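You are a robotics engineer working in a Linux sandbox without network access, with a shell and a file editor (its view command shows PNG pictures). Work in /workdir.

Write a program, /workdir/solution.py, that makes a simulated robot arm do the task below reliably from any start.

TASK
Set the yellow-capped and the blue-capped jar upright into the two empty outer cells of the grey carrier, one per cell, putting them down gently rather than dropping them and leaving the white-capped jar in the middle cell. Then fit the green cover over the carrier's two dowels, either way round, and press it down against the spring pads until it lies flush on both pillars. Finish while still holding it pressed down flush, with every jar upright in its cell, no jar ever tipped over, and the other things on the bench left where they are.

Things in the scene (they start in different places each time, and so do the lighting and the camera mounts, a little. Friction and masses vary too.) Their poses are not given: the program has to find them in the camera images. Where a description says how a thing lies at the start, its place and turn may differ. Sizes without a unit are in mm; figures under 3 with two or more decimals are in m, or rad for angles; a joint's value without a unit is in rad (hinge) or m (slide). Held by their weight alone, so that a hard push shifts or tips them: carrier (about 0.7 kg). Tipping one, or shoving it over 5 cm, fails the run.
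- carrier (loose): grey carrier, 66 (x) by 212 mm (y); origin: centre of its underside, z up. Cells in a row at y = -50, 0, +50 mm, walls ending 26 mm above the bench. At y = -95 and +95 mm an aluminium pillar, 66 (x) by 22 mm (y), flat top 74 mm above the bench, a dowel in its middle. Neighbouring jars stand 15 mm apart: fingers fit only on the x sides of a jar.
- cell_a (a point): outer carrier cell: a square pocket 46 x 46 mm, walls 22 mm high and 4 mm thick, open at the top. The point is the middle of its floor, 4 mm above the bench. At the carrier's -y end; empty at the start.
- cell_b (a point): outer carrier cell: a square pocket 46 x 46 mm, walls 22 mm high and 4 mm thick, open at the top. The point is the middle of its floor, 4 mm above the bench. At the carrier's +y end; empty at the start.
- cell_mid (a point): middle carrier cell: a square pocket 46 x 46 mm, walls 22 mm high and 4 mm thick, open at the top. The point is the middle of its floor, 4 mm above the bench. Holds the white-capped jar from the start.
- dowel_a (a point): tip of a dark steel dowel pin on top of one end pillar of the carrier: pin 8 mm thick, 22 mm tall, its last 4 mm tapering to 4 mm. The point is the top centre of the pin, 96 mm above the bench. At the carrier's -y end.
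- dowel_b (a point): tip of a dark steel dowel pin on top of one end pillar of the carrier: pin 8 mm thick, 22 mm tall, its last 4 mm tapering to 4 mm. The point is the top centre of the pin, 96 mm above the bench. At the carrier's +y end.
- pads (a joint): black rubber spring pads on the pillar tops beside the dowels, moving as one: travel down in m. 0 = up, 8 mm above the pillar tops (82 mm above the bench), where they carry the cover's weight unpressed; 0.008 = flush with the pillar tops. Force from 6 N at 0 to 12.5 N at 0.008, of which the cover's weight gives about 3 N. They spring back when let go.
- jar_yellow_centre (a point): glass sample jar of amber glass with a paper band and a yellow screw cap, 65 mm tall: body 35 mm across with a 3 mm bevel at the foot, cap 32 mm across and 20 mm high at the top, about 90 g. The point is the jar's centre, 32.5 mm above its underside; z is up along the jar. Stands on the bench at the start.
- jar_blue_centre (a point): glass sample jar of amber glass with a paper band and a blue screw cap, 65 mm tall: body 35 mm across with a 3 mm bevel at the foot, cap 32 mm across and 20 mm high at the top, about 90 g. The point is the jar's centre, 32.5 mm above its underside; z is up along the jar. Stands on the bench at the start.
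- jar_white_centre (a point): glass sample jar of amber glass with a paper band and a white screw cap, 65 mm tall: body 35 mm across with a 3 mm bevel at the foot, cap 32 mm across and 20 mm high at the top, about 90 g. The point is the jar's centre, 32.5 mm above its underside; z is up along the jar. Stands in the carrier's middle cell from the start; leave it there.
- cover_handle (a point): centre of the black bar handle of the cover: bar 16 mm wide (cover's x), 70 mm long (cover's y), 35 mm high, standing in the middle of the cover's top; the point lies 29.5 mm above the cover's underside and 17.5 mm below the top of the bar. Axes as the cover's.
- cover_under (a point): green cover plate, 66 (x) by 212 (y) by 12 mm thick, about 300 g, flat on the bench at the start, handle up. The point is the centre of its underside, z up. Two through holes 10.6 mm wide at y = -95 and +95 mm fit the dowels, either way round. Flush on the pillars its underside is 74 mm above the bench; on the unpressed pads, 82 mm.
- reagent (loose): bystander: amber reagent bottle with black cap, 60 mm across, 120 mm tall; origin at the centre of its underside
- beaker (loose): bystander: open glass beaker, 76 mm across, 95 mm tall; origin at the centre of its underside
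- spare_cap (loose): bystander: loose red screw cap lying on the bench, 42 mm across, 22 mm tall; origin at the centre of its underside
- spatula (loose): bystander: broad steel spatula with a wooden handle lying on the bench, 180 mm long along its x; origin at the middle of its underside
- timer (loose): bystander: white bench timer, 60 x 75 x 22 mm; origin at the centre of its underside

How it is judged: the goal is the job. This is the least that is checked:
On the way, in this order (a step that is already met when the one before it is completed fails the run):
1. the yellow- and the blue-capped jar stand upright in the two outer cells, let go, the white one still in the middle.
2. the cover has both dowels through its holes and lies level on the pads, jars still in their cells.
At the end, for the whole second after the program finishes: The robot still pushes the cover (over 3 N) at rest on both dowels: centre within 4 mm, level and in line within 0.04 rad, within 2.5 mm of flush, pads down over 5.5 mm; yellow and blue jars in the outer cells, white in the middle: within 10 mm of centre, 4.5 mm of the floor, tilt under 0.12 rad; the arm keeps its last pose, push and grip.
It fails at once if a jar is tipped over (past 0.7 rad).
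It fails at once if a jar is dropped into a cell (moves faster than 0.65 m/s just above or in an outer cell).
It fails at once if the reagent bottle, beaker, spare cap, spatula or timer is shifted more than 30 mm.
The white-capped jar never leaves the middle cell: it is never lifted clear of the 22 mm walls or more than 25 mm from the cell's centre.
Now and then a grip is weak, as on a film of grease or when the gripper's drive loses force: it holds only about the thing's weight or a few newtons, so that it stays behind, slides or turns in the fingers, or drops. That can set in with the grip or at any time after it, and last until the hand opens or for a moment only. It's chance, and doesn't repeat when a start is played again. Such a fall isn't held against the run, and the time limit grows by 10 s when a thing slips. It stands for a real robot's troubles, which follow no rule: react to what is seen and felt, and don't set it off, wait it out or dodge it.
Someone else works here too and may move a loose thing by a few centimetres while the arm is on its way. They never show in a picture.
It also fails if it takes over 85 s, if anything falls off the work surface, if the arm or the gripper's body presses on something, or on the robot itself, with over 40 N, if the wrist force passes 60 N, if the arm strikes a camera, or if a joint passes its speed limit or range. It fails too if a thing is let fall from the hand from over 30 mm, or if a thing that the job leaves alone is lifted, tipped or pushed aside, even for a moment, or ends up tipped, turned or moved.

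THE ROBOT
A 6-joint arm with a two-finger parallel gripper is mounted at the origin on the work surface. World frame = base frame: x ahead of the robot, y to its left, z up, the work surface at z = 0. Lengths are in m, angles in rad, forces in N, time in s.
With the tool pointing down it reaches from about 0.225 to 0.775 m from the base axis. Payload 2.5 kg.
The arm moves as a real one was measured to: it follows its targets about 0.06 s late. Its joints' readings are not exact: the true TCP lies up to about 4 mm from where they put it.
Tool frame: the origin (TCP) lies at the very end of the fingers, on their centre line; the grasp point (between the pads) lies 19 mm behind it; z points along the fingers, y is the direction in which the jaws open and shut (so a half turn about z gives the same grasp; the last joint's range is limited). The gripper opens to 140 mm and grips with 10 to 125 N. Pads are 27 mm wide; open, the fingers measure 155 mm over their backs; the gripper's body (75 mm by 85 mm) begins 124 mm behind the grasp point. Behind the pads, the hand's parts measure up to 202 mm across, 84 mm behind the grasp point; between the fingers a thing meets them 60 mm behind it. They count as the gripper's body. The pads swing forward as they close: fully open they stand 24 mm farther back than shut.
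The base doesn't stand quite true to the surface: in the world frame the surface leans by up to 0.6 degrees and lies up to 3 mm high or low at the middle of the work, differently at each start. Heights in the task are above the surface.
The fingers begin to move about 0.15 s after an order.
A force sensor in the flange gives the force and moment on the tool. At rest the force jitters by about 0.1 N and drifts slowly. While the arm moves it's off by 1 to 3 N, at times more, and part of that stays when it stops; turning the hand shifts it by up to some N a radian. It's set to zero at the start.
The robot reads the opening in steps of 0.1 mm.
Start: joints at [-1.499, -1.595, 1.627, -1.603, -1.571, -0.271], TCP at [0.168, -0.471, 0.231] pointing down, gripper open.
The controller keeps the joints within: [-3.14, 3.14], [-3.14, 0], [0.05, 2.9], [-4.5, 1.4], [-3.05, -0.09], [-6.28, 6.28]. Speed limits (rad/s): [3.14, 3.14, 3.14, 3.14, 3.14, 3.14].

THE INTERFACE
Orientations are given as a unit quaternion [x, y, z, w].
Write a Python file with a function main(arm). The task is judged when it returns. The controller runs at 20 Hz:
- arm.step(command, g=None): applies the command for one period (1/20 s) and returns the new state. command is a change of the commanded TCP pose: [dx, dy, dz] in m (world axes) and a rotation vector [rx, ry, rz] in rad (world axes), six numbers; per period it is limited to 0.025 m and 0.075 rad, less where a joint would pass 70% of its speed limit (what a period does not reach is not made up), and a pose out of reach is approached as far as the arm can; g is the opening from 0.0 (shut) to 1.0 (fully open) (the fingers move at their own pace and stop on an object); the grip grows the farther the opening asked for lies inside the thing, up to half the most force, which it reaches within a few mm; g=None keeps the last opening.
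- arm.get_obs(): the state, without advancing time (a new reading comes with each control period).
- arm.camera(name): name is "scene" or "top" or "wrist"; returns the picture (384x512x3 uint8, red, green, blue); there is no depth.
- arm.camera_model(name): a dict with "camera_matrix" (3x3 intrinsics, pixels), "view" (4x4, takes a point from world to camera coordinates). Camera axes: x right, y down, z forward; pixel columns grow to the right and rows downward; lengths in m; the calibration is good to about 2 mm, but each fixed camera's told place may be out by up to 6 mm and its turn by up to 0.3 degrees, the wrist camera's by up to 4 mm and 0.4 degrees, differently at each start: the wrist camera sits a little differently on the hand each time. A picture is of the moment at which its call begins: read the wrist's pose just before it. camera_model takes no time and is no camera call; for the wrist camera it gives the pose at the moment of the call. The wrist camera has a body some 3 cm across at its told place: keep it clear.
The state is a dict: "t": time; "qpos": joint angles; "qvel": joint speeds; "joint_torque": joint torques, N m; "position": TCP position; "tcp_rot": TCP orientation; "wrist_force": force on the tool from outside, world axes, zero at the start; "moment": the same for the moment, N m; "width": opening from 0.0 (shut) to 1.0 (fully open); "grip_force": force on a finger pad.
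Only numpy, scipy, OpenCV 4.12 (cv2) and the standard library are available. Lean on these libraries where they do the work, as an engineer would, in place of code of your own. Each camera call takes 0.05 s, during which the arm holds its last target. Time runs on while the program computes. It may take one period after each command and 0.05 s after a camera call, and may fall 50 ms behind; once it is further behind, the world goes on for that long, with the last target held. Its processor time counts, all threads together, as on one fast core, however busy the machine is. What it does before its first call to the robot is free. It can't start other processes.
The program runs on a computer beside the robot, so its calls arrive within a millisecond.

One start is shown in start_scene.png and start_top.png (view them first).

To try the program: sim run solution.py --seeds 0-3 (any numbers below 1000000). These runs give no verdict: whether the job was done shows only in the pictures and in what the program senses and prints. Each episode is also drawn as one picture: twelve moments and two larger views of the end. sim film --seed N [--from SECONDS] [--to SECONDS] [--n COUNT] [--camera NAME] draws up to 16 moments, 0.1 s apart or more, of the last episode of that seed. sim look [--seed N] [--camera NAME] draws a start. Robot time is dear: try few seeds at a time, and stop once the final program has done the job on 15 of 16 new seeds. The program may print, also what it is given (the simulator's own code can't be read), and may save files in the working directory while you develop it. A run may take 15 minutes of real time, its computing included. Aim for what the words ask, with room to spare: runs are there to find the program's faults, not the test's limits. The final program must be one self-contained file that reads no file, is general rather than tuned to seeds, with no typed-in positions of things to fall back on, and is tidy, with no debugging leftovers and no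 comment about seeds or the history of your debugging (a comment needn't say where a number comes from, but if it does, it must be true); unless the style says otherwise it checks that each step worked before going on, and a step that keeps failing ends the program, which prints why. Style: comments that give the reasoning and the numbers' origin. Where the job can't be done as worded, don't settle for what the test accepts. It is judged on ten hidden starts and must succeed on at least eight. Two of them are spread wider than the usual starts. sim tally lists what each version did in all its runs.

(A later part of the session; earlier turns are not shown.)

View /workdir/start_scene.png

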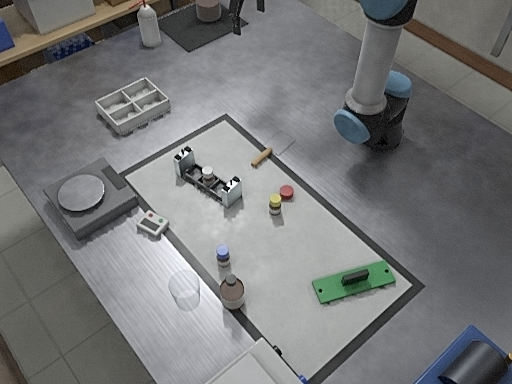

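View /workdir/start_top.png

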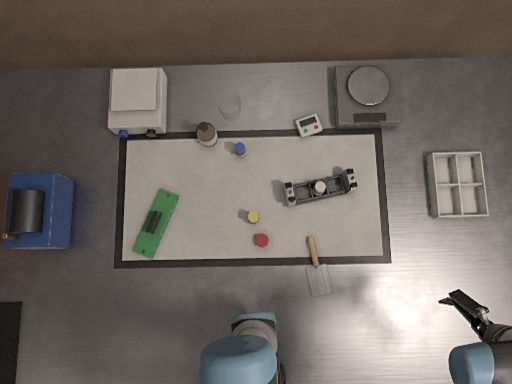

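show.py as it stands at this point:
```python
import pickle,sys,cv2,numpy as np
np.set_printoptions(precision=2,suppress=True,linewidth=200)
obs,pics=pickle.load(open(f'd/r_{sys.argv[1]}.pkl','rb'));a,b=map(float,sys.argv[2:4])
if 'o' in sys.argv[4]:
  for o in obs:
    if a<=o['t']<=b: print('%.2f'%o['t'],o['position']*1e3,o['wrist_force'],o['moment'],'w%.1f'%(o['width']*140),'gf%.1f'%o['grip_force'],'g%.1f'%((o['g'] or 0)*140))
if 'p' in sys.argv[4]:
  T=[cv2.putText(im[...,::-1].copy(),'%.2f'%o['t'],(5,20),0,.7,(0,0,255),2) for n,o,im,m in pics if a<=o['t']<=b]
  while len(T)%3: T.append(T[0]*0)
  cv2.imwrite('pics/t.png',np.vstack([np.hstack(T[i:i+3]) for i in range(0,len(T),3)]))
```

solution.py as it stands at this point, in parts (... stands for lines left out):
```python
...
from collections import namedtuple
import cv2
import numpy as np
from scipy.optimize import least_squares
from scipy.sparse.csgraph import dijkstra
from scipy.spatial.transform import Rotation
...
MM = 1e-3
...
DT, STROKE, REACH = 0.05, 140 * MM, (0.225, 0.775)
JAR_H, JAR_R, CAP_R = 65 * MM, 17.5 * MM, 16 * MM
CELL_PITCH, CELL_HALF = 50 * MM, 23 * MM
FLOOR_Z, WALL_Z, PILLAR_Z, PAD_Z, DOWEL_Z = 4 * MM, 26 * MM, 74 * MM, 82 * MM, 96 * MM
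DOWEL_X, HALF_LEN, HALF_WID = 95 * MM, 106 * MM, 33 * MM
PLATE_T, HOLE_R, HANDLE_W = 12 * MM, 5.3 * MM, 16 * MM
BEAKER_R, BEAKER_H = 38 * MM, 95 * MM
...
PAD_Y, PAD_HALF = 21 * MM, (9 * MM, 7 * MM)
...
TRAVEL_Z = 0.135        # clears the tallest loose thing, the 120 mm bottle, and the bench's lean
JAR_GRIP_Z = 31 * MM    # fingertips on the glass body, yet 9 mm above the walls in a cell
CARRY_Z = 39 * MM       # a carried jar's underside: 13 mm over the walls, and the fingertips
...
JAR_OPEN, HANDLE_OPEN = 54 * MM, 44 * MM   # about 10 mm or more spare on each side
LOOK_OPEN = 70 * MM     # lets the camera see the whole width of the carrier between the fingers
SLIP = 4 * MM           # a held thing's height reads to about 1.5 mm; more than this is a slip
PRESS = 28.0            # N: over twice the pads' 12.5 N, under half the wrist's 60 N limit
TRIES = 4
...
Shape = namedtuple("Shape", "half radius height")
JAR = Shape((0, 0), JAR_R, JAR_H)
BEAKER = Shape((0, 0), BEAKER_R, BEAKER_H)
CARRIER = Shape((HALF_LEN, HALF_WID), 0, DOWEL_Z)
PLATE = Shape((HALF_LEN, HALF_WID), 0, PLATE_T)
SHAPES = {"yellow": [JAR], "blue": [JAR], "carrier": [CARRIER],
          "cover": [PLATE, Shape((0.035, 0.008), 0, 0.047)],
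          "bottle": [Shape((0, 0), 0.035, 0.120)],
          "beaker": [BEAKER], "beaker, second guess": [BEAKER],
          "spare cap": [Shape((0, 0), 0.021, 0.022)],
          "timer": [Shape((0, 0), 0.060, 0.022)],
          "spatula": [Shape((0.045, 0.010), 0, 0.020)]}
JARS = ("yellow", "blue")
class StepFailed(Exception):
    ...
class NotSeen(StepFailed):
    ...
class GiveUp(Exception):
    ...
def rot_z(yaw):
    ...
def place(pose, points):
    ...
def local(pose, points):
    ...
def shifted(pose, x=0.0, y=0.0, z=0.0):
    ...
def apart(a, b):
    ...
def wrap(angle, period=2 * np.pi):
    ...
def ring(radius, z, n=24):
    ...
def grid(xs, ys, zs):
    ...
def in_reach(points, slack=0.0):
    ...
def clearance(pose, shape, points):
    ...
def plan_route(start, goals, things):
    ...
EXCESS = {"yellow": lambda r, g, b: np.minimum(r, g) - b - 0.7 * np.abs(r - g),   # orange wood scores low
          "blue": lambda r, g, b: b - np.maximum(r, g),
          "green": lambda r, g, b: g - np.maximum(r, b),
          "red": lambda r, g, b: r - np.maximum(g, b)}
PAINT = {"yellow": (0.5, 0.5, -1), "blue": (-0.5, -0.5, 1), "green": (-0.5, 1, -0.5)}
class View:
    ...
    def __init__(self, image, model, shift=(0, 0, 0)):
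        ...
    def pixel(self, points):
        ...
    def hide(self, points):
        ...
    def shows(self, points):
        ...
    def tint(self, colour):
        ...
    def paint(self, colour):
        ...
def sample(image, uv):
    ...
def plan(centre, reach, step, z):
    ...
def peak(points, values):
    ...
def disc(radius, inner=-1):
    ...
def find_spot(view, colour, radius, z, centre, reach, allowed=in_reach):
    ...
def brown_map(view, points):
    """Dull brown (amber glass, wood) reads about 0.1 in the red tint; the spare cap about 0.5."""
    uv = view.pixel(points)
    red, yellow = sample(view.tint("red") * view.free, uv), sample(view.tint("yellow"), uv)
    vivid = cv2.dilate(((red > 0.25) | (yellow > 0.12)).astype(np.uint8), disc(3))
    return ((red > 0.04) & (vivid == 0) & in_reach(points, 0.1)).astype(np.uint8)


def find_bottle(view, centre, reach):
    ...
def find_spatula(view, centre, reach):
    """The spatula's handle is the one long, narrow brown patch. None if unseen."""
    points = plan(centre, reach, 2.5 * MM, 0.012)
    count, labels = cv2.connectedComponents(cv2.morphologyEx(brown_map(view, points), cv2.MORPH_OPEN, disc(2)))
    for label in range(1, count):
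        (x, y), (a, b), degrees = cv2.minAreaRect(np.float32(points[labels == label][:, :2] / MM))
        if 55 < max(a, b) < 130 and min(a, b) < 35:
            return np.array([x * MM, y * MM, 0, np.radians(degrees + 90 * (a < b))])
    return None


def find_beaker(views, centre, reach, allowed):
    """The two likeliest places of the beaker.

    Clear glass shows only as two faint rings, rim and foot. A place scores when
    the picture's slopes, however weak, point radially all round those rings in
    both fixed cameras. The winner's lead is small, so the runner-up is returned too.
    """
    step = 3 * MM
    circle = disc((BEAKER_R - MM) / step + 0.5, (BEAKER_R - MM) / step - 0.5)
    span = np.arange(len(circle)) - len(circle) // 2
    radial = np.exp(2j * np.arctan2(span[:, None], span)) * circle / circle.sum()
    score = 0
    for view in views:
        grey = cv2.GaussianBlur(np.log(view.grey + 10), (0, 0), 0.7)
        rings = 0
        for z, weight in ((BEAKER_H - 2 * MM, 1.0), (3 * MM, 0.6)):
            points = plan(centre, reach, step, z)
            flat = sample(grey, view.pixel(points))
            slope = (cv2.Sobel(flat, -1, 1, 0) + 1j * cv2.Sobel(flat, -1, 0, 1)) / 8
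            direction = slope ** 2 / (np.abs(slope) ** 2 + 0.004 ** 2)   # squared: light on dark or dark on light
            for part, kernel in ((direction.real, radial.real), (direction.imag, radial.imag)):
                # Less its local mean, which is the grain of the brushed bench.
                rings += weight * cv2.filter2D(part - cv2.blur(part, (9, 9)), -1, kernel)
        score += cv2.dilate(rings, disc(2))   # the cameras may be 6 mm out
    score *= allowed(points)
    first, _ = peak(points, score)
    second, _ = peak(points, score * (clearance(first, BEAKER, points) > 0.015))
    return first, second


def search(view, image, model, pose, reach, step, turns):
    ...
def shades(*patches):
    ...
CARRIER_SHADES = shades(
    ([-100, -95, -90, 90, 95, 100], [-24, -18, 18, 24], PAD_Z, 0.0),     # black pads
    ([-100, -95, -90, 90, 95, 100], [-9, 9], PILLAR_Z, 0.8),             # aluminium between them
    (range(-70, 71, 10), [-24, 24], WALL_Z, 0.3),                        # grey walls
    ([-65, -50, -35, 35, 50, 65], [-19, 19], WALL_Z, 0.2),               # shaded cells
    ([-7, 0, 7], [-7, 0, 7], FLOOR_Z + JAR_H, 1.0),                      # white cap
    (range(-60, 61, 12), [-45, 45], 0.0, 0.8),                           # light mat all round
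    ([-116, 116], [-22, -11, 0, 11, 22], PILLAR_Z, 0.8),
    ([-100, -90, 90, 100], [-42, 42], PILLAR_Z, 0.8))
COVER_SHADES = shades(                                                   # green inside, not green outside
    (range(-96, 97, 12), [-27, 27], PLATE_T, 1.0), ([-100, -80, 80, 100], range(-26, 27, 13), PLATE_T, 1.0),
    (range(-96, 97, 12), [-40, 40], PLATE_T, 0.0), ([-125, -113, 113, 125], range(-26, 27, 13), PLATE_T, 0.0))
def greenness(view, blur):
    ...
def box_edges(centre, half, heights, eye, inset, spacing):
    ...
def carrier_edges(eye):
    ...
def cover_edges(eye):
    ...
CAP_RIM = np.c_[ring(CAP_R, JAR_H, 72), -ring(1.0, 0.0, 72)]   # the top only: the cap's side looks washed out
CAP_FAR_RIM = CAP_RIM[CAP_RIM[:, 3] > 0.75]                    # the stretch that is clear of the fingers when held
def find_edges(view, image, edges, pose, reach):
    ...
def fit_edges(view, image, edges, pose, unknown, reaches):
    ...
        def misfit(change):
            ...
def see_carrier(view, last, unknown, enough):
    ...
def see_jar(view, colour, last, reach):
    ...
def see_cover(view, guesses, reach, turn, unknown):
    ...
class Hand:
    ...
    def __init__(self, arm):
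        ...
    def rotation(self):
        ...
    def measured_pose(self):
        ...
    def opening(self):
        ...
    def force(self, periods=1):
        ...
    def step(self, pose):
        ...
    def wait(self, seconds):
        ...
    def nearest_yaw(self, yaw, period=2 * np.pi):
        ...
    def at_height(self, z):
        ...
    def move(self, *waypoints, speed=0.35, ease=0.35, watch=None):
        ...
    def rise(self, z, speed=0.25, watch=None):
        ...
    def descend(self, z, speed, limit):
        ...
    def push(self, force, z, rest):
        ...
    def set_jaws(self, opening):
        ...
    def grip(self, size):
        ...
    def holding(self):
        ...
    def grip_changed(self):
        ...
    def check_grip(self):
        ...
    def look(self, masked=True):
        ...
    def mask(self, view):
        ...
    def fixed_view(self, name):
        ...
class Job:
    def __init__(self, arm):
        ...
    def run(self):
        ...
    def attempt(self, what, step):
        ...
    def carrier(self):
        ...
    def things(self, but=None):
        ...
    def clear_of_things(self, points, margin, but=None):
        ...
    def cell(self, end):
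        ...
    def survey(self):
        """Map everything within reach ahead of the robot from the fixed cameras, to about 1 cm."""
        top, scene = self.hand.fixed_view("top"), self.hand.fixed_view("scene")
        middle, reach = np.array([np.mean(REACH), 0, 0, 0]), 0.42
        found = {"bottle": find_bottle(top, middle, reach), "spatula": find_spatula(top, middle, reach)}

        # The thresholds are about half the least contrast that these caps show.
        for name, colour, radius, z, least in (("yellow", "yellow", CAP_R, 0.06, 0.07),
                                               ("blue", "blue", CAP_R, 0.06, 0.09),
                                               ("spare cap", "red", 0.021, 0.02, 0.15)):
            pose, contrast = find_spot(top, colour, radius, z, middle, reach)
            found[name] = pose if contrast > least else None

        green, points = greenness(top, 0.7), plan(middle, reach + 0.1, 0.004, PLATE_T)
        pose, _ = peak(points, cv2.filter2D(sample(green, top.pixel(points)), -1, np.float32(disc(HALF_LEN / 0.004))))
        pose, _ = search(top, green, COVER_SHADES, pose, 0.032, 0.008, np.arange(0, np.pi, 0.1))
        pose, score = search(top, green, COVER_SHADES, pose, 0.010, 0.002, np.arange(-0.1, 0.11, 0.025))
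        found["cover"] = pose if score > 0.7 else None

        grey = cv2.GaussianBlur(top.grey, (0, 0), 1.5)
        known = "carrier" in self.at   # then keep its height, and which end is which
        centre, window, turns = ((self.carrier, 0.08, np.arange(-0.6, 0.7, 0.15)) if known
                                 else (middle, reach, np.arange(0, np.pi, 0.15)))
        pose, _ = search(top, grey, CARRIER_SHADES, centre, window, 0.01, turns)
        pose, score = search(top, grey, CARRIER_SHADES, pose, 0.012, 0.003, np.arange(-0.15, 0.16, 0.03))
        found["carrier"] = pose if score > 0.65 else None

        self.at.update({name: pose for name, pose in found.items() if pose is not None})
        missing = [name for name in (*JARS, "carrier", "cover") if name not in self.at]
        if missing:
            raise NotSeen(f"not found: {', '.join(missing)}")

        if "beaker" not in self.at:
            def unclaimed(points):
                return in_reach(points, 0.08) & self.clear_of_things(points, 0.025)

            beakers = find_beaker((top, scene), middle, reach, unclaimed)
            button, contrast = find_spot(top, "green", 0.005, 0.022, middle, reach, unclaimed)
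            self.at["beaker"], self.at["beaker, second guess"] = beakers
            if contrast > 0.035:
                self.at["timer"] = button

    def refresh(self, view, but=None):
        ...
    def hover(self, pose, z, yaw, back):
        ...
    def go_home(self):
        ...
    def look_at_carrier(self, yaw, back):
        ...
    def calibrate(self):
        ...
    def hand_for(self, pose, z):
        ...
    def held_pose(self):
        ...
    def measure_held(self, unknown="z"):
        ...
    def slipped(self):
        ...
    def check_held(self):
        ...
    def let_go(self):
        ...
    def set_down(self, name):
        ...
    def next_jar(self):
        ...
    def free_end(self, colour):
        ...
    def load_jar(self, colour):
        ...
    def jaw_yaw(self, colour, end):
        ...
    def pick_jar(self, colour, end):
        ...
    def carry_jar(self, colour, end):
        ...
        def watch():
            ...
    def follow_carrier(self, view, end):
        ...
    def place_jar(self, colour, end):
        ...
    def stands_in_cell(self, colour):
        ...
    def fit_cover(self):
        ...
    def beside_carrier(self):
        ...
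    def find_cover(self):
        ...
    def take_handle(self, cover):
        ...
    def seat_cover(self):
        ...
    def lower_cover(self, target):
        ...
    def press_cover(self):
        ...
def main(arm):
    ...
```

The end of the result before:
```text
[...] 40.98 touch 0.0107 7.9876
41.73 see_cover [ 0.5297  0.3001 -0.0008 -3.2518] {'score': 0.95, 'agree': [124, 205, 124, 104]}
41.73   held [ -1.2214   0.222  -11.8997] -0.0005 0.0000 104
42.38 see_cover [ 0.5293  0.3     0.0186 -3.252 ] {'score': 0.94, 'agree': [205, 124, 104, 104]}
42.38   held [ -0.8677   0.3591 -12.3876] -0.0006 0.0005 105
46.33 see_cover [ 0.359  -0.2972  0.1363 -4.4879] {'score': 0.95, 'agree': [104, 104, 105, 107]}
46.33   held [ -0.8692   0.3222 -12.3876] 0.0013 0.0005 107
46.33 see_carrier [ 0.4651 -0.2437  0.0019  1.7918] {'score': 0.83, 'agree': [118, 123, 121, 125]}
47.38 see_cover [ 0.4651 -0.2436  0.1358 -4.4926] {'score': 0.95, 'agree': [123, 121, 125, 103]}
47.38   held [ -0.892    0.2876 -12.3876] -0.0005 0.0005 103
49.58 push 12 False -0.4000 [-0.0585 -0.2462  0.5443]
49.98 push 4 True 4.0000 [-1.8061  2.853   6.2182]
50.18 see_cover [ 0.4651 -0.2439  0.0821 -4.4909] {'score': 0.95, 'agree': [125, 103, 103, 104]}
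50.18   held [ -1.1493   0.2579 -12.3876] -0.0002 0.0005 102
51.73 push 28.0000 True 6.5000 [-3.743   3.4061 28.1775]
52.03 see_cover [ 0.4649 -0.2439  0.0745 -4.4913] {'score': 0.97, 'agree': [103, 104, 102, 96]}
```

```bash
cd /workdir; cat > t6.py <<'E'
from solution import *
import solution,pickle,glob,os,sys
np.set_printoptions(precision=3,suppress=True,linewidth=200)
class A:
    def __init__(s,D): s.D=D
    def get_obs(s): return s.D['obs']
    def camera(s,n): return s.D[n][0]
    def camera_model(s,n): return s.D[n][1]
Ds=[]
for f in sorted(glob.glob(sys.argv[1]),key=os.path.getmtime)[-int(sys.argv[2]):]:
    D=pickle.load(open(f,'rb'))
    if isinstance(D,tuple): D={'obs':D[1][0][1],'top':D[1][0][2:],'scene':D[1][1][2:]}
    Ds.append(D)
T=[]
for D in Ds:
    j=Job(A(D));j.survey();v=View(*D['top']);im=cv2.resize(D['top'][0][...,::-1],None,fx=1.5,fy=1.5)
    print([k for k in SHAPES if k not in j.at])
    for p,s in j.things():
        o=ring(1.,0.,40)@rot_z(.01);pts=place(p,np.sign(o)*[*s.half,0]+o*s.radius+[0,0,s.height*.9])
        cv2.polylines(im,[((v.pixel(pts)+.5)*1.5).astype(np.int32)],True,(0,0,255),1)
    T.append(im[90:500,120:660])
while len(T)%3:T.append(T[0]*0)
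cv2.imwrite('pics/t.png',np.vstack([np.hstack(T[i:i+3]) for i in range(0,len(T),3)]))
E
python3 - <<'E'
from solution import *
import pickle,glob
for f in sorted(glob.glob('d/s_*'))[:6]:
    D=pickle.load(open(f,'rb'));v=View(*D['top'])
    points = plan([.5,0], .42, 2.5 * MM, 0.012)
    for k in (2,3):
      count, labels = cv2.connectedComponents(cv2.morphologyEx(brown_map(v, points), cv2.MORPH_OPEN, disc(k)))
      print(k,[np.round(np.r_[cv2.minAreaRect(np.float32(points[labels == l][:, :2] / MM))[:2]]).tolist() for l in range(1,count)])
E
```

```text
2 [[356.0, -144.0, 97.0, 42.0], [448.0, -218.0, 7.0, 7.0], [493.0, -232.0, 7.0, 7.0], [734.0, 225.0, 61.0, 75.0], [755.0, 312.0, 7.0, 7.0], [803.0, -169.0, 12.0, 14.0]]
3 [[356.0, -144.0, 95.0, 40.0], [733.0, 226.0, 58.0, 72.0], [802.0, -170.0, 13.0, 13.0]]
2 [[380.0, -230.0, 37.0, 95.0], [743.0, 233.0, 71.0, 71.0], [742.0, -270.0, 7.0, 7.0], [749.0, 315.0, 9.0, 12.0], [773.0, -144.0, 12.0, 12.0]]
3 [[381.0, -227.0, 29.0, 95.0], [739.0, 237.0, 78.0, 66.0], [772.0, -143.0, 13.0, 13.0]]
2 [[356.0, -240.0, 44.0, 94.0], [478.0, -153.0, 7.0, 7.0], [520.0, -345.0, 7.0, 7.0], [754.0, -320.0, 35.0, 12.0], [753.0, -179.0, 9.0, 9.0], [753.0, 318.0, 11.0, 11.0], [754.0, 402.0, 12.0, 14.0], [776.0, -169.0, 11.0, 11.0], [815.0, 240.0, 49.0, 66.0]]
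3 [[356.0, -240.0, 43.0, 93.0], [815.0, 240.0, 49.0, 66.0]]
2 [[414.0, -167.0, 96.0, 25.0], [746.0, -116.0, 18.0, 18.0], [769.0, 158.0, 65.0, 62.0]]
3 [[415.0, -167.0, 95.0, 25.0], [746.0, -116.0, 17.0, 17.0], [769.0, 158.0, 65.0, 62.0]]
2 [[366.0, -222.0, 35.0, 92.0], [738.0, -164.0, 12.0, 14.0], [792.0, 177.0, 57.0, 60.0]]
3 [[366.0, -222.0, 35.0, 92.0], [737.0, -165.0, 13.0, 13.0], [792.0, 177.0, 57.0, 59.0]]
2 [[366.0, -248.0, 40.0, 92.0], [740.0, 205.0, 11.0, 18.0], [754.0, -155.0, 16.0, 16.0], [786.0, 237.0, 61.0, 65.0]]
3 [[366.0, -251.0, 39.0, 93.0], [754.0, -156.0, 17.0, 17.0], [786.0, 237.0, 60.0, 65.0]]
```

```bash
cd /workdir; python3 - <<'E'
s=open('solution.py').read()
s=s.replace('''    return ((red > 0.04) & (vivid == 0) &''','''    lit = red * sample(view.grey, uv) > 4   # on the mat's black border a slight colour fringe reads as high a share
    return ((red > 0.04) & lit & (vivid == 0) &''').replace("if 55 < max(a, b) < 130 and min(a, b) < 35:","if 65 < max(a, b) < 130 and min(a, b) < 45:")
open('solution.py','w').write(s)
E
python3 t6.py 'd/s_*' 12
```

View /workdir/pics/t.png

```text
[]
[]
[]
[]
[]
[]
[]
[]
[]
[]
[]
[]
```

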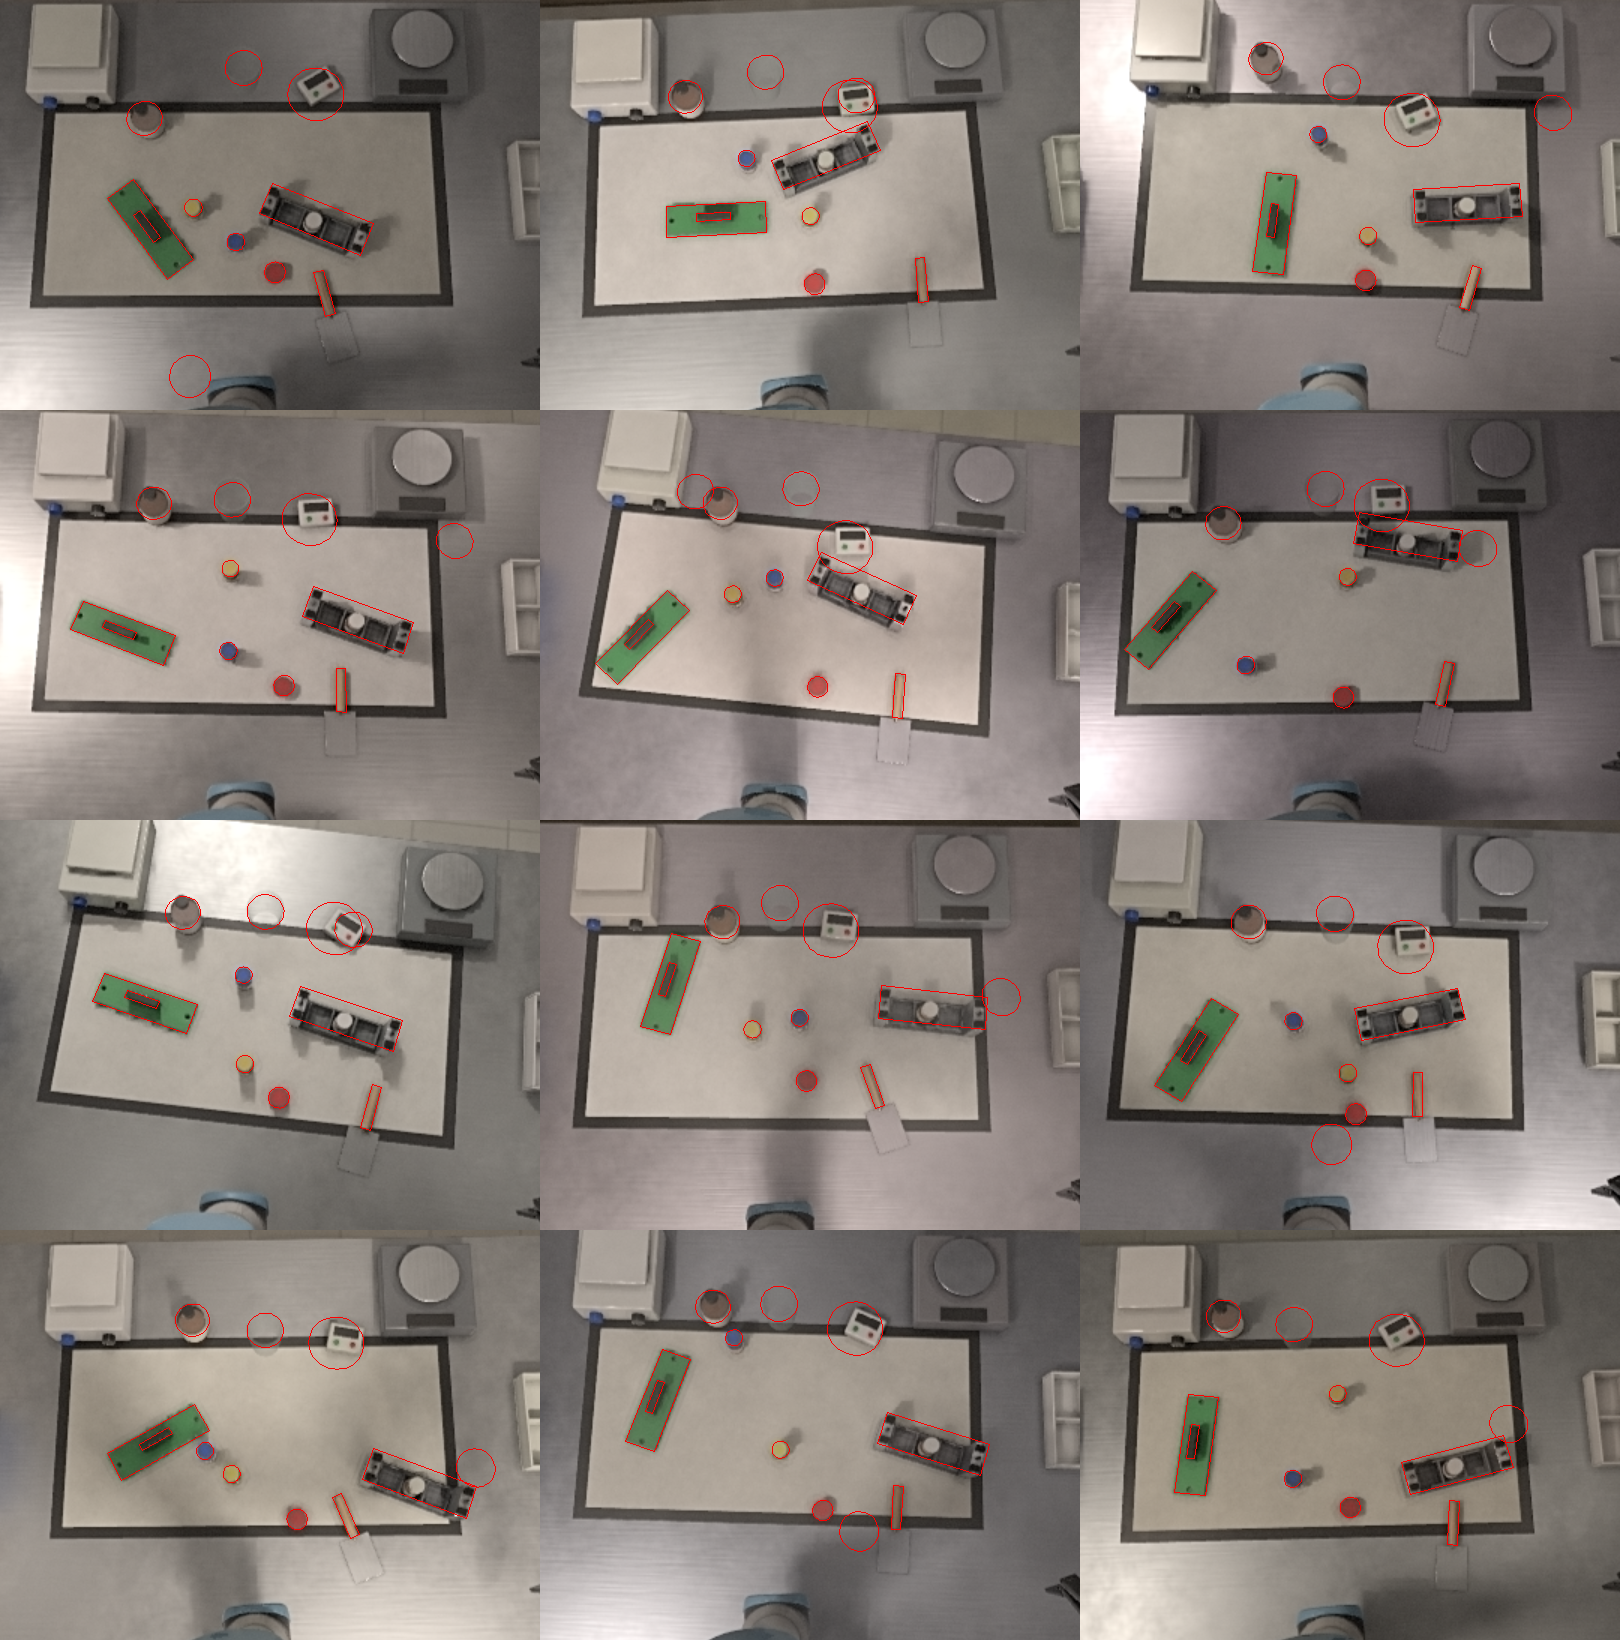

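```bash
cd /workdir; python3 - <<'E'
s=open('solution.py').read()
s=s.replace('''    first, _ = peak(points, score)
    second, _ = peak(points, score * (clearance(first, BEAKER, points) > 0.015))
    return first, second
''','''    first, best = peak(points, score)
    second, next_best = peak(points, score * (clearance(first, BEAKER, points) > 0.015))
    return [first, second] if next_best > 0.9 * best else [first]
''').replace("The two likeliest places of the beaker.","The likeliest places of the beaker.").replace("The winner's lead is small, so the runner-up is returned too.","A close runner-up is returned too.")
s=s.replace('''self.at["beaker"], self.at["beaker, second guess"] = beakers''','''self.at.update(zip(("beaker", "beaker, second guess"), beakers))''')
open('solution.py','w').write(s)
E
cat solution.py wrapdev.py > dev.py; sim run dev.py --seeds 2-7
```

```text
seed 2: ran (53.82 s, 0.62 s of it while the program computed)
  peaks (forces smoothed over 0.04 s; joint_speed as a share of its limit): {'wrist_N': 24.93, 'joint_speed': 0.48}; upsets: ['jar_yellow was moved 19 mm at 6.1 s']
  printed:
    22.2 s, loading the yellow jar: the grip is weak
    52.5 s: holding the cover down with 28 N, -0.3 mm from flush, 0.4 mm out of line, bearing -8 mm from its middle
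    d/r_0075106
seed 3: stopped at 85.00 s: out of time (85.0 s, 0.62 s of it while the program computed)
  peaks (forces smoothed over 0.04 s; joint_speed as a share of its limit): {'wrist_N': 16.37, 'joint_speed': 0.57}; upsets: ['jar_yellow was moved 25 mm at 1.8 s']
  printed:
    40.0 s, fitting the cover: it slipped 16 mm in the fingers
    55.7 s, fitting the cover: it slipped 16 mm in the fingers
    71.5 s, fitting the cover: it slipped 15 mm in the fingers
    d/r_0069774
seed 4: ran (48.81 s, 0.66 s of it while the program computed)
  peaks (forces smoothed over 0.04 s; joint_speed as a share of its limit): {'wrist_N': 25.95, 'joint_speed': 0.58}
  printed:
    47.5 s: holding the cover down with 29 N, -2.2 mm from flush, 0.3 mm out of line, bearing -7 mm from its middle
    d/r_0076556
seed 5: ran (61.43 s, 0.58 s of it while the program computed)
  peaks (forces smoothed over 0.04 s; joint_speed as a share of its limit): {'wrist_N': 25.81, 'joint_speed': 0.55}
  printed:
    8.8 s, loading the yellow jar: the grip gave way
    28.7 s, loading the blue jar: the grip gave way
    60.1 s: holding the cover down with 28 N, -1.9 mm from flush, 0.2 mm out of line, bearing +10 mm from its middle
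    d/r_0058945
seed 6: ran (48.97 s, 0.57 s of it while the program computed)
  peaks (forces smoothed over 0.04 s; joint_speed as a share of its limit): {'wrist_N': 25.74, 'joint_speed': 0.54}
  printed:
    47.6 s: holding the cover down with 28 N, -1.1 mm from flush, 0.5 mm out of line, bearing +10 mm from its middle
    d/r_0067310
seed 7: ran (83.08 s, 0.53 s of it while the program computed)
  peaks (forces smoothed over 0.04 s; joint_speed as a share of its limit): {'wrist_N': 13.26, 'joint_speed': 0.49}
  printed:
    40.6 s, fitting the cover: it slipped 16 mm in the fingers
    53.1 s, fitting the cover: it slipped 16 mm in the fingers
    65.5 s, fitting the cover: it slipped 15 mm in the fingers
    77.9 s, fitting the cover: it slipped 15 mm in the fingers
    Stopped: fitting the cover failed 4 times.
    d/r_0072030
seed 2 drawn, picture: /workdir/pics/film_27_2.png
seed 3 drawn, picture: /workdir/pics/film_27_3.png
seed 4 drawn, picture: /workdir/pics/film_27_4.png
seed 5 drawn, picture: /workdir/pics/film_27_5.png
seed 6 drawn, picture: /workdir/pics/film_27_6.png
seed 7 drawn, picture: /workdir/pics/film_27_7.png
6 run
```

```bash
cd /workdir; awk '$1>30 && $1<50' d/r_0069774.txt; echo; awk '$1>30 && $1<46' d/r_0072030.txt; echo; awk '$1>7 && $1<32' d/r_0058945.txt;  python3 show.py 0072030 35 42 p; python3 show.py 0058945 8.3 10.5 o;python3 show.py 0058945 28.3 30 o
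```

View /workdir/pics/t.png

```text
30.43 see_carrier [ 0.5157 -0.2417 -0.      1.6367] {'score': 0.9, 'agree': [143, 144, 145, 105]}
30.43 see_jar [ 0.5194 -0.2912  0.004   0.    ] {'score': 0.28, 'agree': [144, 145, 105, 72]}
30.43 CELL True [-0.3192  0.5183  0.    ]
32.23 see_cover [ 0.4774  0.1555 -0.      3.0523] {'score': 1.0, 'agree': [145, 105, 72, 184]}
33.62 see_cover [ 0.4769  0.1552 -0.0018  3.0509] {'score': 1.0, 'agree': [105, 72, 184, 127]}
35.38 touch 0.0106 6.5875
36.12 see_cover [ 0.4772  0.1561 -0.002  -3.2314] {'score': 0.98, 'agree': [72, 184, 127, 113]}
36.12   held [  0.1952  -0.5311 -12.9809] -0.0005 0.0000 113
36.77 see_cover [ 0.4769  0.1561  0.0173 -3.2313] {'score': 0.97, 'agree': [184, 127, 113, 113]}
36.77   held [  0.0883  -0.439  -10.9875] -0.0023 -0.0020 90
40.02 see_cover [ 0.4034 -0.2951  0.1365 -4.6478] {'score': 0.74, 'agree': [113, 113, 90, 50]}
40.02   held [-15.6484   0.1027 -10.9875] -0.0046 -0.0020 51
40.23 !! see_cover the cover is not in sight {'score': 0.8, 'agree': [90, 50, 51, 30]}
40.23 !! measure_held the cover is not in sight {'score': 0.8, 'agree': [90, 50, 51, 30]}
47.08 touch 0.0107 4.7360
48.77 see_cover [ 0.4464 -0.0252 -0.0013 -3.8217] {'score': 1.0, 'agree': [50, 51, 30, 206]}

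30.18 see_carrier [ 0.5552 -0.1582  0.001   1.3528] {'score': 0.9, 'agree': [145, 145, 93, 96]}
30.18 see_jar [ 0.5441 -0.2085  0.005   0.    ] {'score': 0.28, 'agree': [145, 93, 96, 72]}
30.18 CELL True [1.5891 0.0553 0.    ]
33.08 see_cover [0.5574 0.2611 0.0038 1.354 ] {'score': 1.0, 'agree': [93, 96, 72, 202]}
34.43 see_cover [0.5573 0.2608 0.0039 1.3552] {'score': 1.0, 'agree': [96, 72, 202, 125]}
35.98 touch 0.0167 8.9561
36.73 see_cover [ 0.5575  0.2607  0.0045 -4.925 ] {'score': 0.98, 'agree': [72, 202, 125, 106]}
36.73   held [ -0.3761  -0.1747 -12.573 ] 0.0042 0.0000 106
37.38 see_cover [ 0.5572  0.2607  0.0237 -4.9253] {'score': 0.99, 'agree': [202, 125, 106, 106]}
37.38   held [ -0.4522   0.1323 -13.3561] 0.0040 0.0008 106
40.63 see_cover [ 0.4331 -0.1777  0.1356 -4.9302] {'score': 0.69, 'agree': [106, 106, 106, 61]}
40.63   held [-16.0891   0.0956 -13.3561] 0.0042 0.0008 62
40.83 see_cover [ 0.4303 -0.19    0.1356 -4.9304] {'score': 0.74, 'agree': [106, 61, 62, 52]}
40.83   held [-28.6021   0.0869 -13.3561] 0.0035 0.0008 51
44.18 touch 0.0140 4.6999

8.58   held [ -0.7357  -0.     -31.    ] 0.0000 0.0000 17
8.58 route [[0.605, -0.027], [0.599, -0.088]]
8.98   held [ -0.7357  -0.     -34.5995] 0.0000 0.0000 17
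9.68 touch 0.0302 8.0449
11.23 see_jar [ 0.6046 -0.0272 -0.0039  0.    ] {'score': 0.24, 'agree': [59, 17, 17, 72]}
12.48 see_jar [ 0.6043 -0.0276 -0.0039  0.    ] {'score': 0.24, 'agree': [17, 17, 72, 60]}
14.38   held [ -0.7689  -0.     -31.    ] 0.0000 0.0000 17
14.38 route [[0.605, -0.027], [0.599, -0.088]]
15.13   held [ -0.7689  -0.     -31.8655] 0.0000 0.0000 16
16.43   held [ -0.7689  -0.     -32.7426] 0.0000 0.0000 15
16.43 see_carrier [ 0.6779 -0.154  -0.0039  1.3915] {'score': 0.89, 'agree': [79, 79, 79, 79]}
17.68   held [ -0.7689  -0.     -32.4292] 0.0000 0.0000 17
17.68 see_carrier [ 0.6772 -0.1535 -0.0039  1.3947] {'score': 0.85, 'agree': [71, 73, 71, 71]}
19.53 touch 0.0310 2.4614
21.53 see_carrier [ 0.6786 -0.1525 -0.0042  1.397 ] {'score': 0.93, 'agree': [158, 157, 157, 157]}
21.53 see_jar [ 0.6881 -0.1027 -0.0002  0.    ] {'score': 0.24, 'agree': [157, 157, 157, 72]}
21.53 CELL True [ 0.656  -0.7833  0.    ]
24.43 see_jar [ 0.4227  0.1791 -0.0042  0.    ] {'score': 0.36, 'agree': [157, 157, 72, 67]}
25.68 see_jar [ 0.4231  0.1791 -0.0042  0.    ] {'score': 0.35, 'agree': [157, 72, 67, 62]}
27.58   held [ -0.095   0.    -31.   ] 0.0000 0.0000 14
27.58 route [[0.423, 0.179], [0.581, -0.186]]
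28.33   held [ -0.095    0.     -31.8272] 0.0000 0.0000 16
28.83   held [ -0.095    0.     -34.7058] 0.0000 0.0000 16
30.23 touch 0.0292 7.3485
31.78 see_jar [ 0.4291  0.1647 -0.0042  0.    ] {'score': 0.36, 'agree': [14, 16, 16, 62]}
8.33 [605.31 -27.4   27.49] [ 1.44 -4.38  4.21] [-0.26  0.16  0.15] w31.6 gf41.3 g20.9
8.38 [605.41 -27.42  27.62] [ 2.04 -4.53  4.79] [-0.28  0.03  0.17] w30.3 gf61.7 g19.0
8.43 [605.41 -27.42  27.62] [ 2.2  -4.78  5.65] [-0.29  0.02  0.18] w30.3 gf61.7 g19.0
8.48 [605.41 -27.44  27.63] [ 1.99 -4.89  5.33] [-0.28  0.01  0.18] w30.3 gf61.7 g19.0
8.53 [605.41 -27.42  27.63] [ 2.03 -4.73  5.32] [-0.29  0.01  0.18] w30.3 gf61.7 g19.0
8.58 [605.41 -27.43  27.63] [ 2.32 -4.81  5.39] [-0.29  0.01  0.18] w30.3 gf61.7 g19.0
8.68 [605.37 -27.42  27.67] [ 3.46 -5.06  1.71] [-0.35 -0.33  0.18] w30.3 gf61.4 g19.0
8.73 [605.05 -27.33  27.95] [ 2.24 -4.93 -2.06] [-0.31 -0.08  0.17] w30.2 gf61.3 g19.0
8.78 [604.78 -27.25  29.42] [ 2.23 -4.9  -1.9 ] [-0.28 -0.1   0.16] w30.2 gf61.2 g19.0
8.83 [604.73 -27.24  32.58] [ 2.85 -4.78 -1.27] [-0.29 -0.15  0.19] w33.5 gf13.4 g19.0
8.88 [605.1  -27.32  36.14] [ 2.65 -4.49  1.27] [-0.25 -0.19  0.18] w33.8 gf9.1 g19.0
8.93 [605.31 -27.37  37.15] [ 2.17 -5.05 -1.01] [-0.27 -0.16  0.17] w30.7 gf42.5 g19.0
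8.98 [605.13 -27.33  37.03] [ 2.36 -5.01 -1.58] [-0.27 -0.15  0.18] w29.5 gf67.2 g19.0
9.08 [605.   -27.3   36.83] [ 2.1  -4.55 -1.37] [-0.25 -0.14  0.17] w29.5 gf67.2 g19.0
9.13 [604.99 -27.29  36.8 ] [ 2.46 -4.35 -1.45] [-0.24 -0.14  0.16] w29.5 gf67.2 g19.0
9.18 [605.04 -27.31  36.67] [ 2.46 -4.64 -0.72] [-0.26 -0.16  0.17] w29.5 gf67.2 g19.0
9.23 [605.04 -27.3   36.05] [ 2.25 -4.81 -0.91] [-0.27 -0.15  0.17] w29.5 gf67.2 g19.0
9.28 [605.01 -27.3   35.28] [ 2.24 -4.67 -0.55] [-0.29 -0.13  0.16] w29.5 gf67.2 g19.0
9.33 [605.  -27.3  34.5] [ 2.61 -4.83 -0.05] [-0.32 -0.13  0.18] w29.5 gf67.2 g19.0
9.38 [604.99 -27.29  33.73] [ 2.   -4.54 -0.37] [-0.3  -0.12  0.16] w29.5 gf67.2 g19.0
9.43 [604.99 -27.29  32.97] [ 2.12 -4.63 -0.82] [-0.28 -0.12  0.16] w29.5 gf67.2 g19.0
9.48 [604.98 -27.3   32.22] [ 1.92 -4.98 -0.49] [-0.3  -0.12  0.17] w29.5 gf67.2 g19.0
9.53 [604.99 -27.29  31.48] [ 2.16 -5.23 -0.5 ] [-0.31 -0.14  0.17] w29.5 gf67.2 g19.0
9.58 [604.98 -27.29  30.72] [ 1.74 -4.66 -0.5 ] [-0.28 -0.12  0.16] w29.5 gf67.2 g19.0
9.63 [605.14 -27.35  30.19] [ 1.02 -4.25 10.44] [-0.18  0.39  0.17] w29.5 gf68.1 g19.0
9.68 [605.45 -27.43  30.25] [ 1.66 -4.4   6.71] [-0.19  0.14  0.18] w29.5 gf67.9 g19.0
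9.73 [605.26 -27.36  30.37] [ 2.77 -4.46  0.95] [-0.27 -0.23  0.17] w29.5 gf67.4 g54.0
9.78 [605.23 -27.36  30.37] [ 3.14 -4.55  1.41] [-0.28 -0.3   0.17] w29.5 gf67.4 g54.0
9.83 [605.23 -27.36  30.35] [ 2.94 -4.5   1.89] [-0.28 -0.31  0.18] w29.5 gf67.4 g54.0
9.88 [605.08 -27.32  30.22] [ 2.31 -4.24  0.45] [-0.27 -0.13  0.17] w39.4 gf0.0 g54.0
9.93 [605.07 -27.32  30.2 ] [ 2.55 -4.59  0.38] [-0.27 -0.15  0.18] w51.6 gf0.0 g54.0
9.98 [605.07 -27.33  30.2 ] [ 2.57 -4.56  0.32] [-0.27 -0.15  0.18] w53.9 gf0.0 g54.0
10.03 [605.07 -27.32  30.2 ] [ 2.54 -4.58  0.25] [-0.27 -0.15  0.17] w53.9 gf0.0 g54.0
10.08 [604.98 -27.3   30.35] [ 2.46 -4.86 -0.33] [-0.27 -0.15  0.18] w53.9 gf0.0 g54.0
10.13 [604.8  -27.26  31.65] [ 2.82 -4.01 -1.52] [-0.23 -0.15  0.18] w53.9 gf0.0 g54.0
10.18 [604.56 -27.21  35.68] [ 2.46 -4.36 -1.74] [-0.28 -0.1   0.16] w53.9 gf0.0 g54.0
10.23 [604.5  -27.19  43.35] [ 3.09 -4.81 -2.4 ] [-0.25 -0.17  0.18] w53.9 gf0.0 g54.0
10.28 [604.68 -27.23  53.89] [ 2.18 -5.86 -1.88] [-0.28 -0.17  0.18] w53.9 gf0.0 g54.0
10.33 [604.93 -27.3   65.66] [ 2.   -4.44  0.66] [-0.28 -0.14  0.17] w53.9 gf0.0 g54.0
10.38 [605.07 -27.33  77.52] [ 2.02 -4.92 -0.5 ] [-0.27 -0.16  0.17] w53.9 gf0.0 g54.0
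10.43 [605.11 -27.32  89.25] [ 1.62 -3.61 -0.53] [-0.22 -0.13  0.14] w53.9 gf0.0 g54.0
10.48 [605.17 -27.33 100.74] [ 2.41 -4.23 -0.45] [-0.2  -0.17  0.16] w53.9 gf0.0 g54.0
28.33 [422.76 179.08  65.9 ] [ 2.11 -0.34 -1.57] [-0.   -0.09 -0.04] w30.5 gf61.3 g19.0
28.43 [422.68 179.04  65.79] [ 2.12  0.03 -0.88] [ 0.01 -0.1  -0.04] w30.5 gf61.3 g19.0
28.48 [422.76 178.82  65.77] [ 1.51  0.01 -1.09] [ 0.04 -0.07 -0.03] w30.5 gf61.3 g19.0
28.53 [423.06 178.13  65.78] [ 1.42  0.1  -0.57] [ 0.09 -0.1  -0.04] w30.5 gf61.3 g19.0
28.58 [423.76 176.53  65.77] [ 1.08  0.8  -0.34] [ 0.13 -0.06 -0.02] w30.5 gf61.4 g19.0
28.63 [424.98 173.72  65.78] [ 0.57  1.06 -1.06] [ 0.14 -0.01 -0.02] w30.5 gf61.2 g19.0
28.68 [426.77 169.61  65.77] [-0.03  0.58 -0.7 ] [ 0.14 -0.   -0.02] w33.8 gf13.2 g19.0
28.73 [428.52 165.62  65.77] [ 2.08 -2.22 -0.94] [-0.29 -0.25 -0.01] w29.9 gf68.1 g19.0
28.78 [428.92 164.67  65.75] [ 1.66 -0.51 -1.18] [-0.05 -0.1  -0.03] w29.9 gf67.4 g19.0
28.83 [428.91 164.66  65.75] [ 1.41 -0.19 -1.61] [-0.   -0.07 -0.04] w29.9 gf67.4 g19.0
28.93 [428.94 164.78  65.53] [ 1.05 -0.14 -0.32] [ 0.01 -0.07 -0.03] w29.9 gf67.4 g19.0
28.98 [429.04 164.82  64.27] [ 1.4  -0.3  -0.87] [ 0.01 -0.07 -0.03] w29.9 gf67.4 g19.0
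29.03 [429.03 164.83  61.62] [ 1.45 -0.3   0.16] [ 0.01 -0.1  -0.04] w29.9 gf67.4 g19.0
29.08 [429.01 164.83  58.04] [ 1.41 -0.35 -1.4 ] [ 0.01 -0.09 -0.03] w29.9 gf67.4 g19.0
29.13 [428.93 164.82  54.02] [ 1.44 -0.1  -1.29] [ 0.02 -0.05 -0.02] w29.9 gf67.4 g19.0
29.18 [428.88 164.81  49.97] [ 0.67 -0.71 -0.85] [ 0.   -0.08 -0.03] w29.9 gf67.4 g19.0
29.23 [428.86 164.81  45.93] [ 1.89  0.53 -0.17] [ 0.04 -0.14 -0.03] w29.9 gf67.4 g19.0
29.28 [428.77 164.81  42.18] [ 1.52 -0.07 -1.41] [ 0.02 -0.11 -0.03] w29.9 gf67.4 g19.0
29.33 [428.64 164.79  39.87] [ 1.11 -0.29 -1.75] [-0.   -0.08 -0.03] w29.9 gf67.4 g19.0
29.38 [428.6  164.79  39.26] [ 0.73 -0.92 -1.28] [-0.01 -0.05 -0.03] w29.9 gf67.4 g19.0
29.43 [428.73 164.8   39.32] [ 0.93 -0.55 -0.8 ] [-0.01 -0.06 -0.04] w29.9 gf67.4 g19.0
29.48 [428.86 164.82  39.26] [ 0.99 -0.54 -0.19] [-0.01 -0.08 -0.04] w29.9 gf67.4 g19.0
29.53 [428.89 164.82  38.69] [ 1.32 -0.65 -1.03] [-0.02 -0.06 -0.04] w29.9 gf67.4 g19.0
29.58 [428.86 164.82  37.93] [ 1.29 -0.53 -0.41] [-0.01 -0.06 -0.04] w29.9 gf67.4 g19.0
29.63 [428.85 164.82  37.17] [ 0.99 -0.54 -0.75] [ 0.   -0.06 -0.04] w29.9 gf67.4 g19.0
29.68 [428.84 164.82  36.41] [ 1.27 -0.14 -0.37] [ 0.01 -0.09 -0.02] w29.9 gf67.4 g19.0
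29.73 [428.85 164.82  35.66] [ 0.48 -1.1   0.13] [-0.02 -0.05 -0.04] w29.9 gf67.4 g19.0
29.78 [428.85 164.81  34.91] [ 0.66 -0.4  -0.16] [ 0.01 -0.07 -0.04] w29.9 gf67.4 g19.0
29.83 [428.84 164.81  34.16] [ 0.66 -0.84 -0.08] [-0.   -0.09 -0.04] w29.9 gf67.4 g19.0
29.88 [428.85 164.82  33.41] [ 1.02 -0.37 -0.45] [ 0.   -0.08 -0.05] w29.9 gf67.4 g19.0
29.93 [428.84 164.81  32.66] [ 1.44 -1.11 -0.21] [-0.   -0.1  -0.04] w29.9 gf67.4 g19.0
29.98 [428.84 164.82  31.9 ] [ 2.05 -0.69 -0.04] [-0.01 -0.13 -0.06] w29.9 gf67.4 g19.0
```

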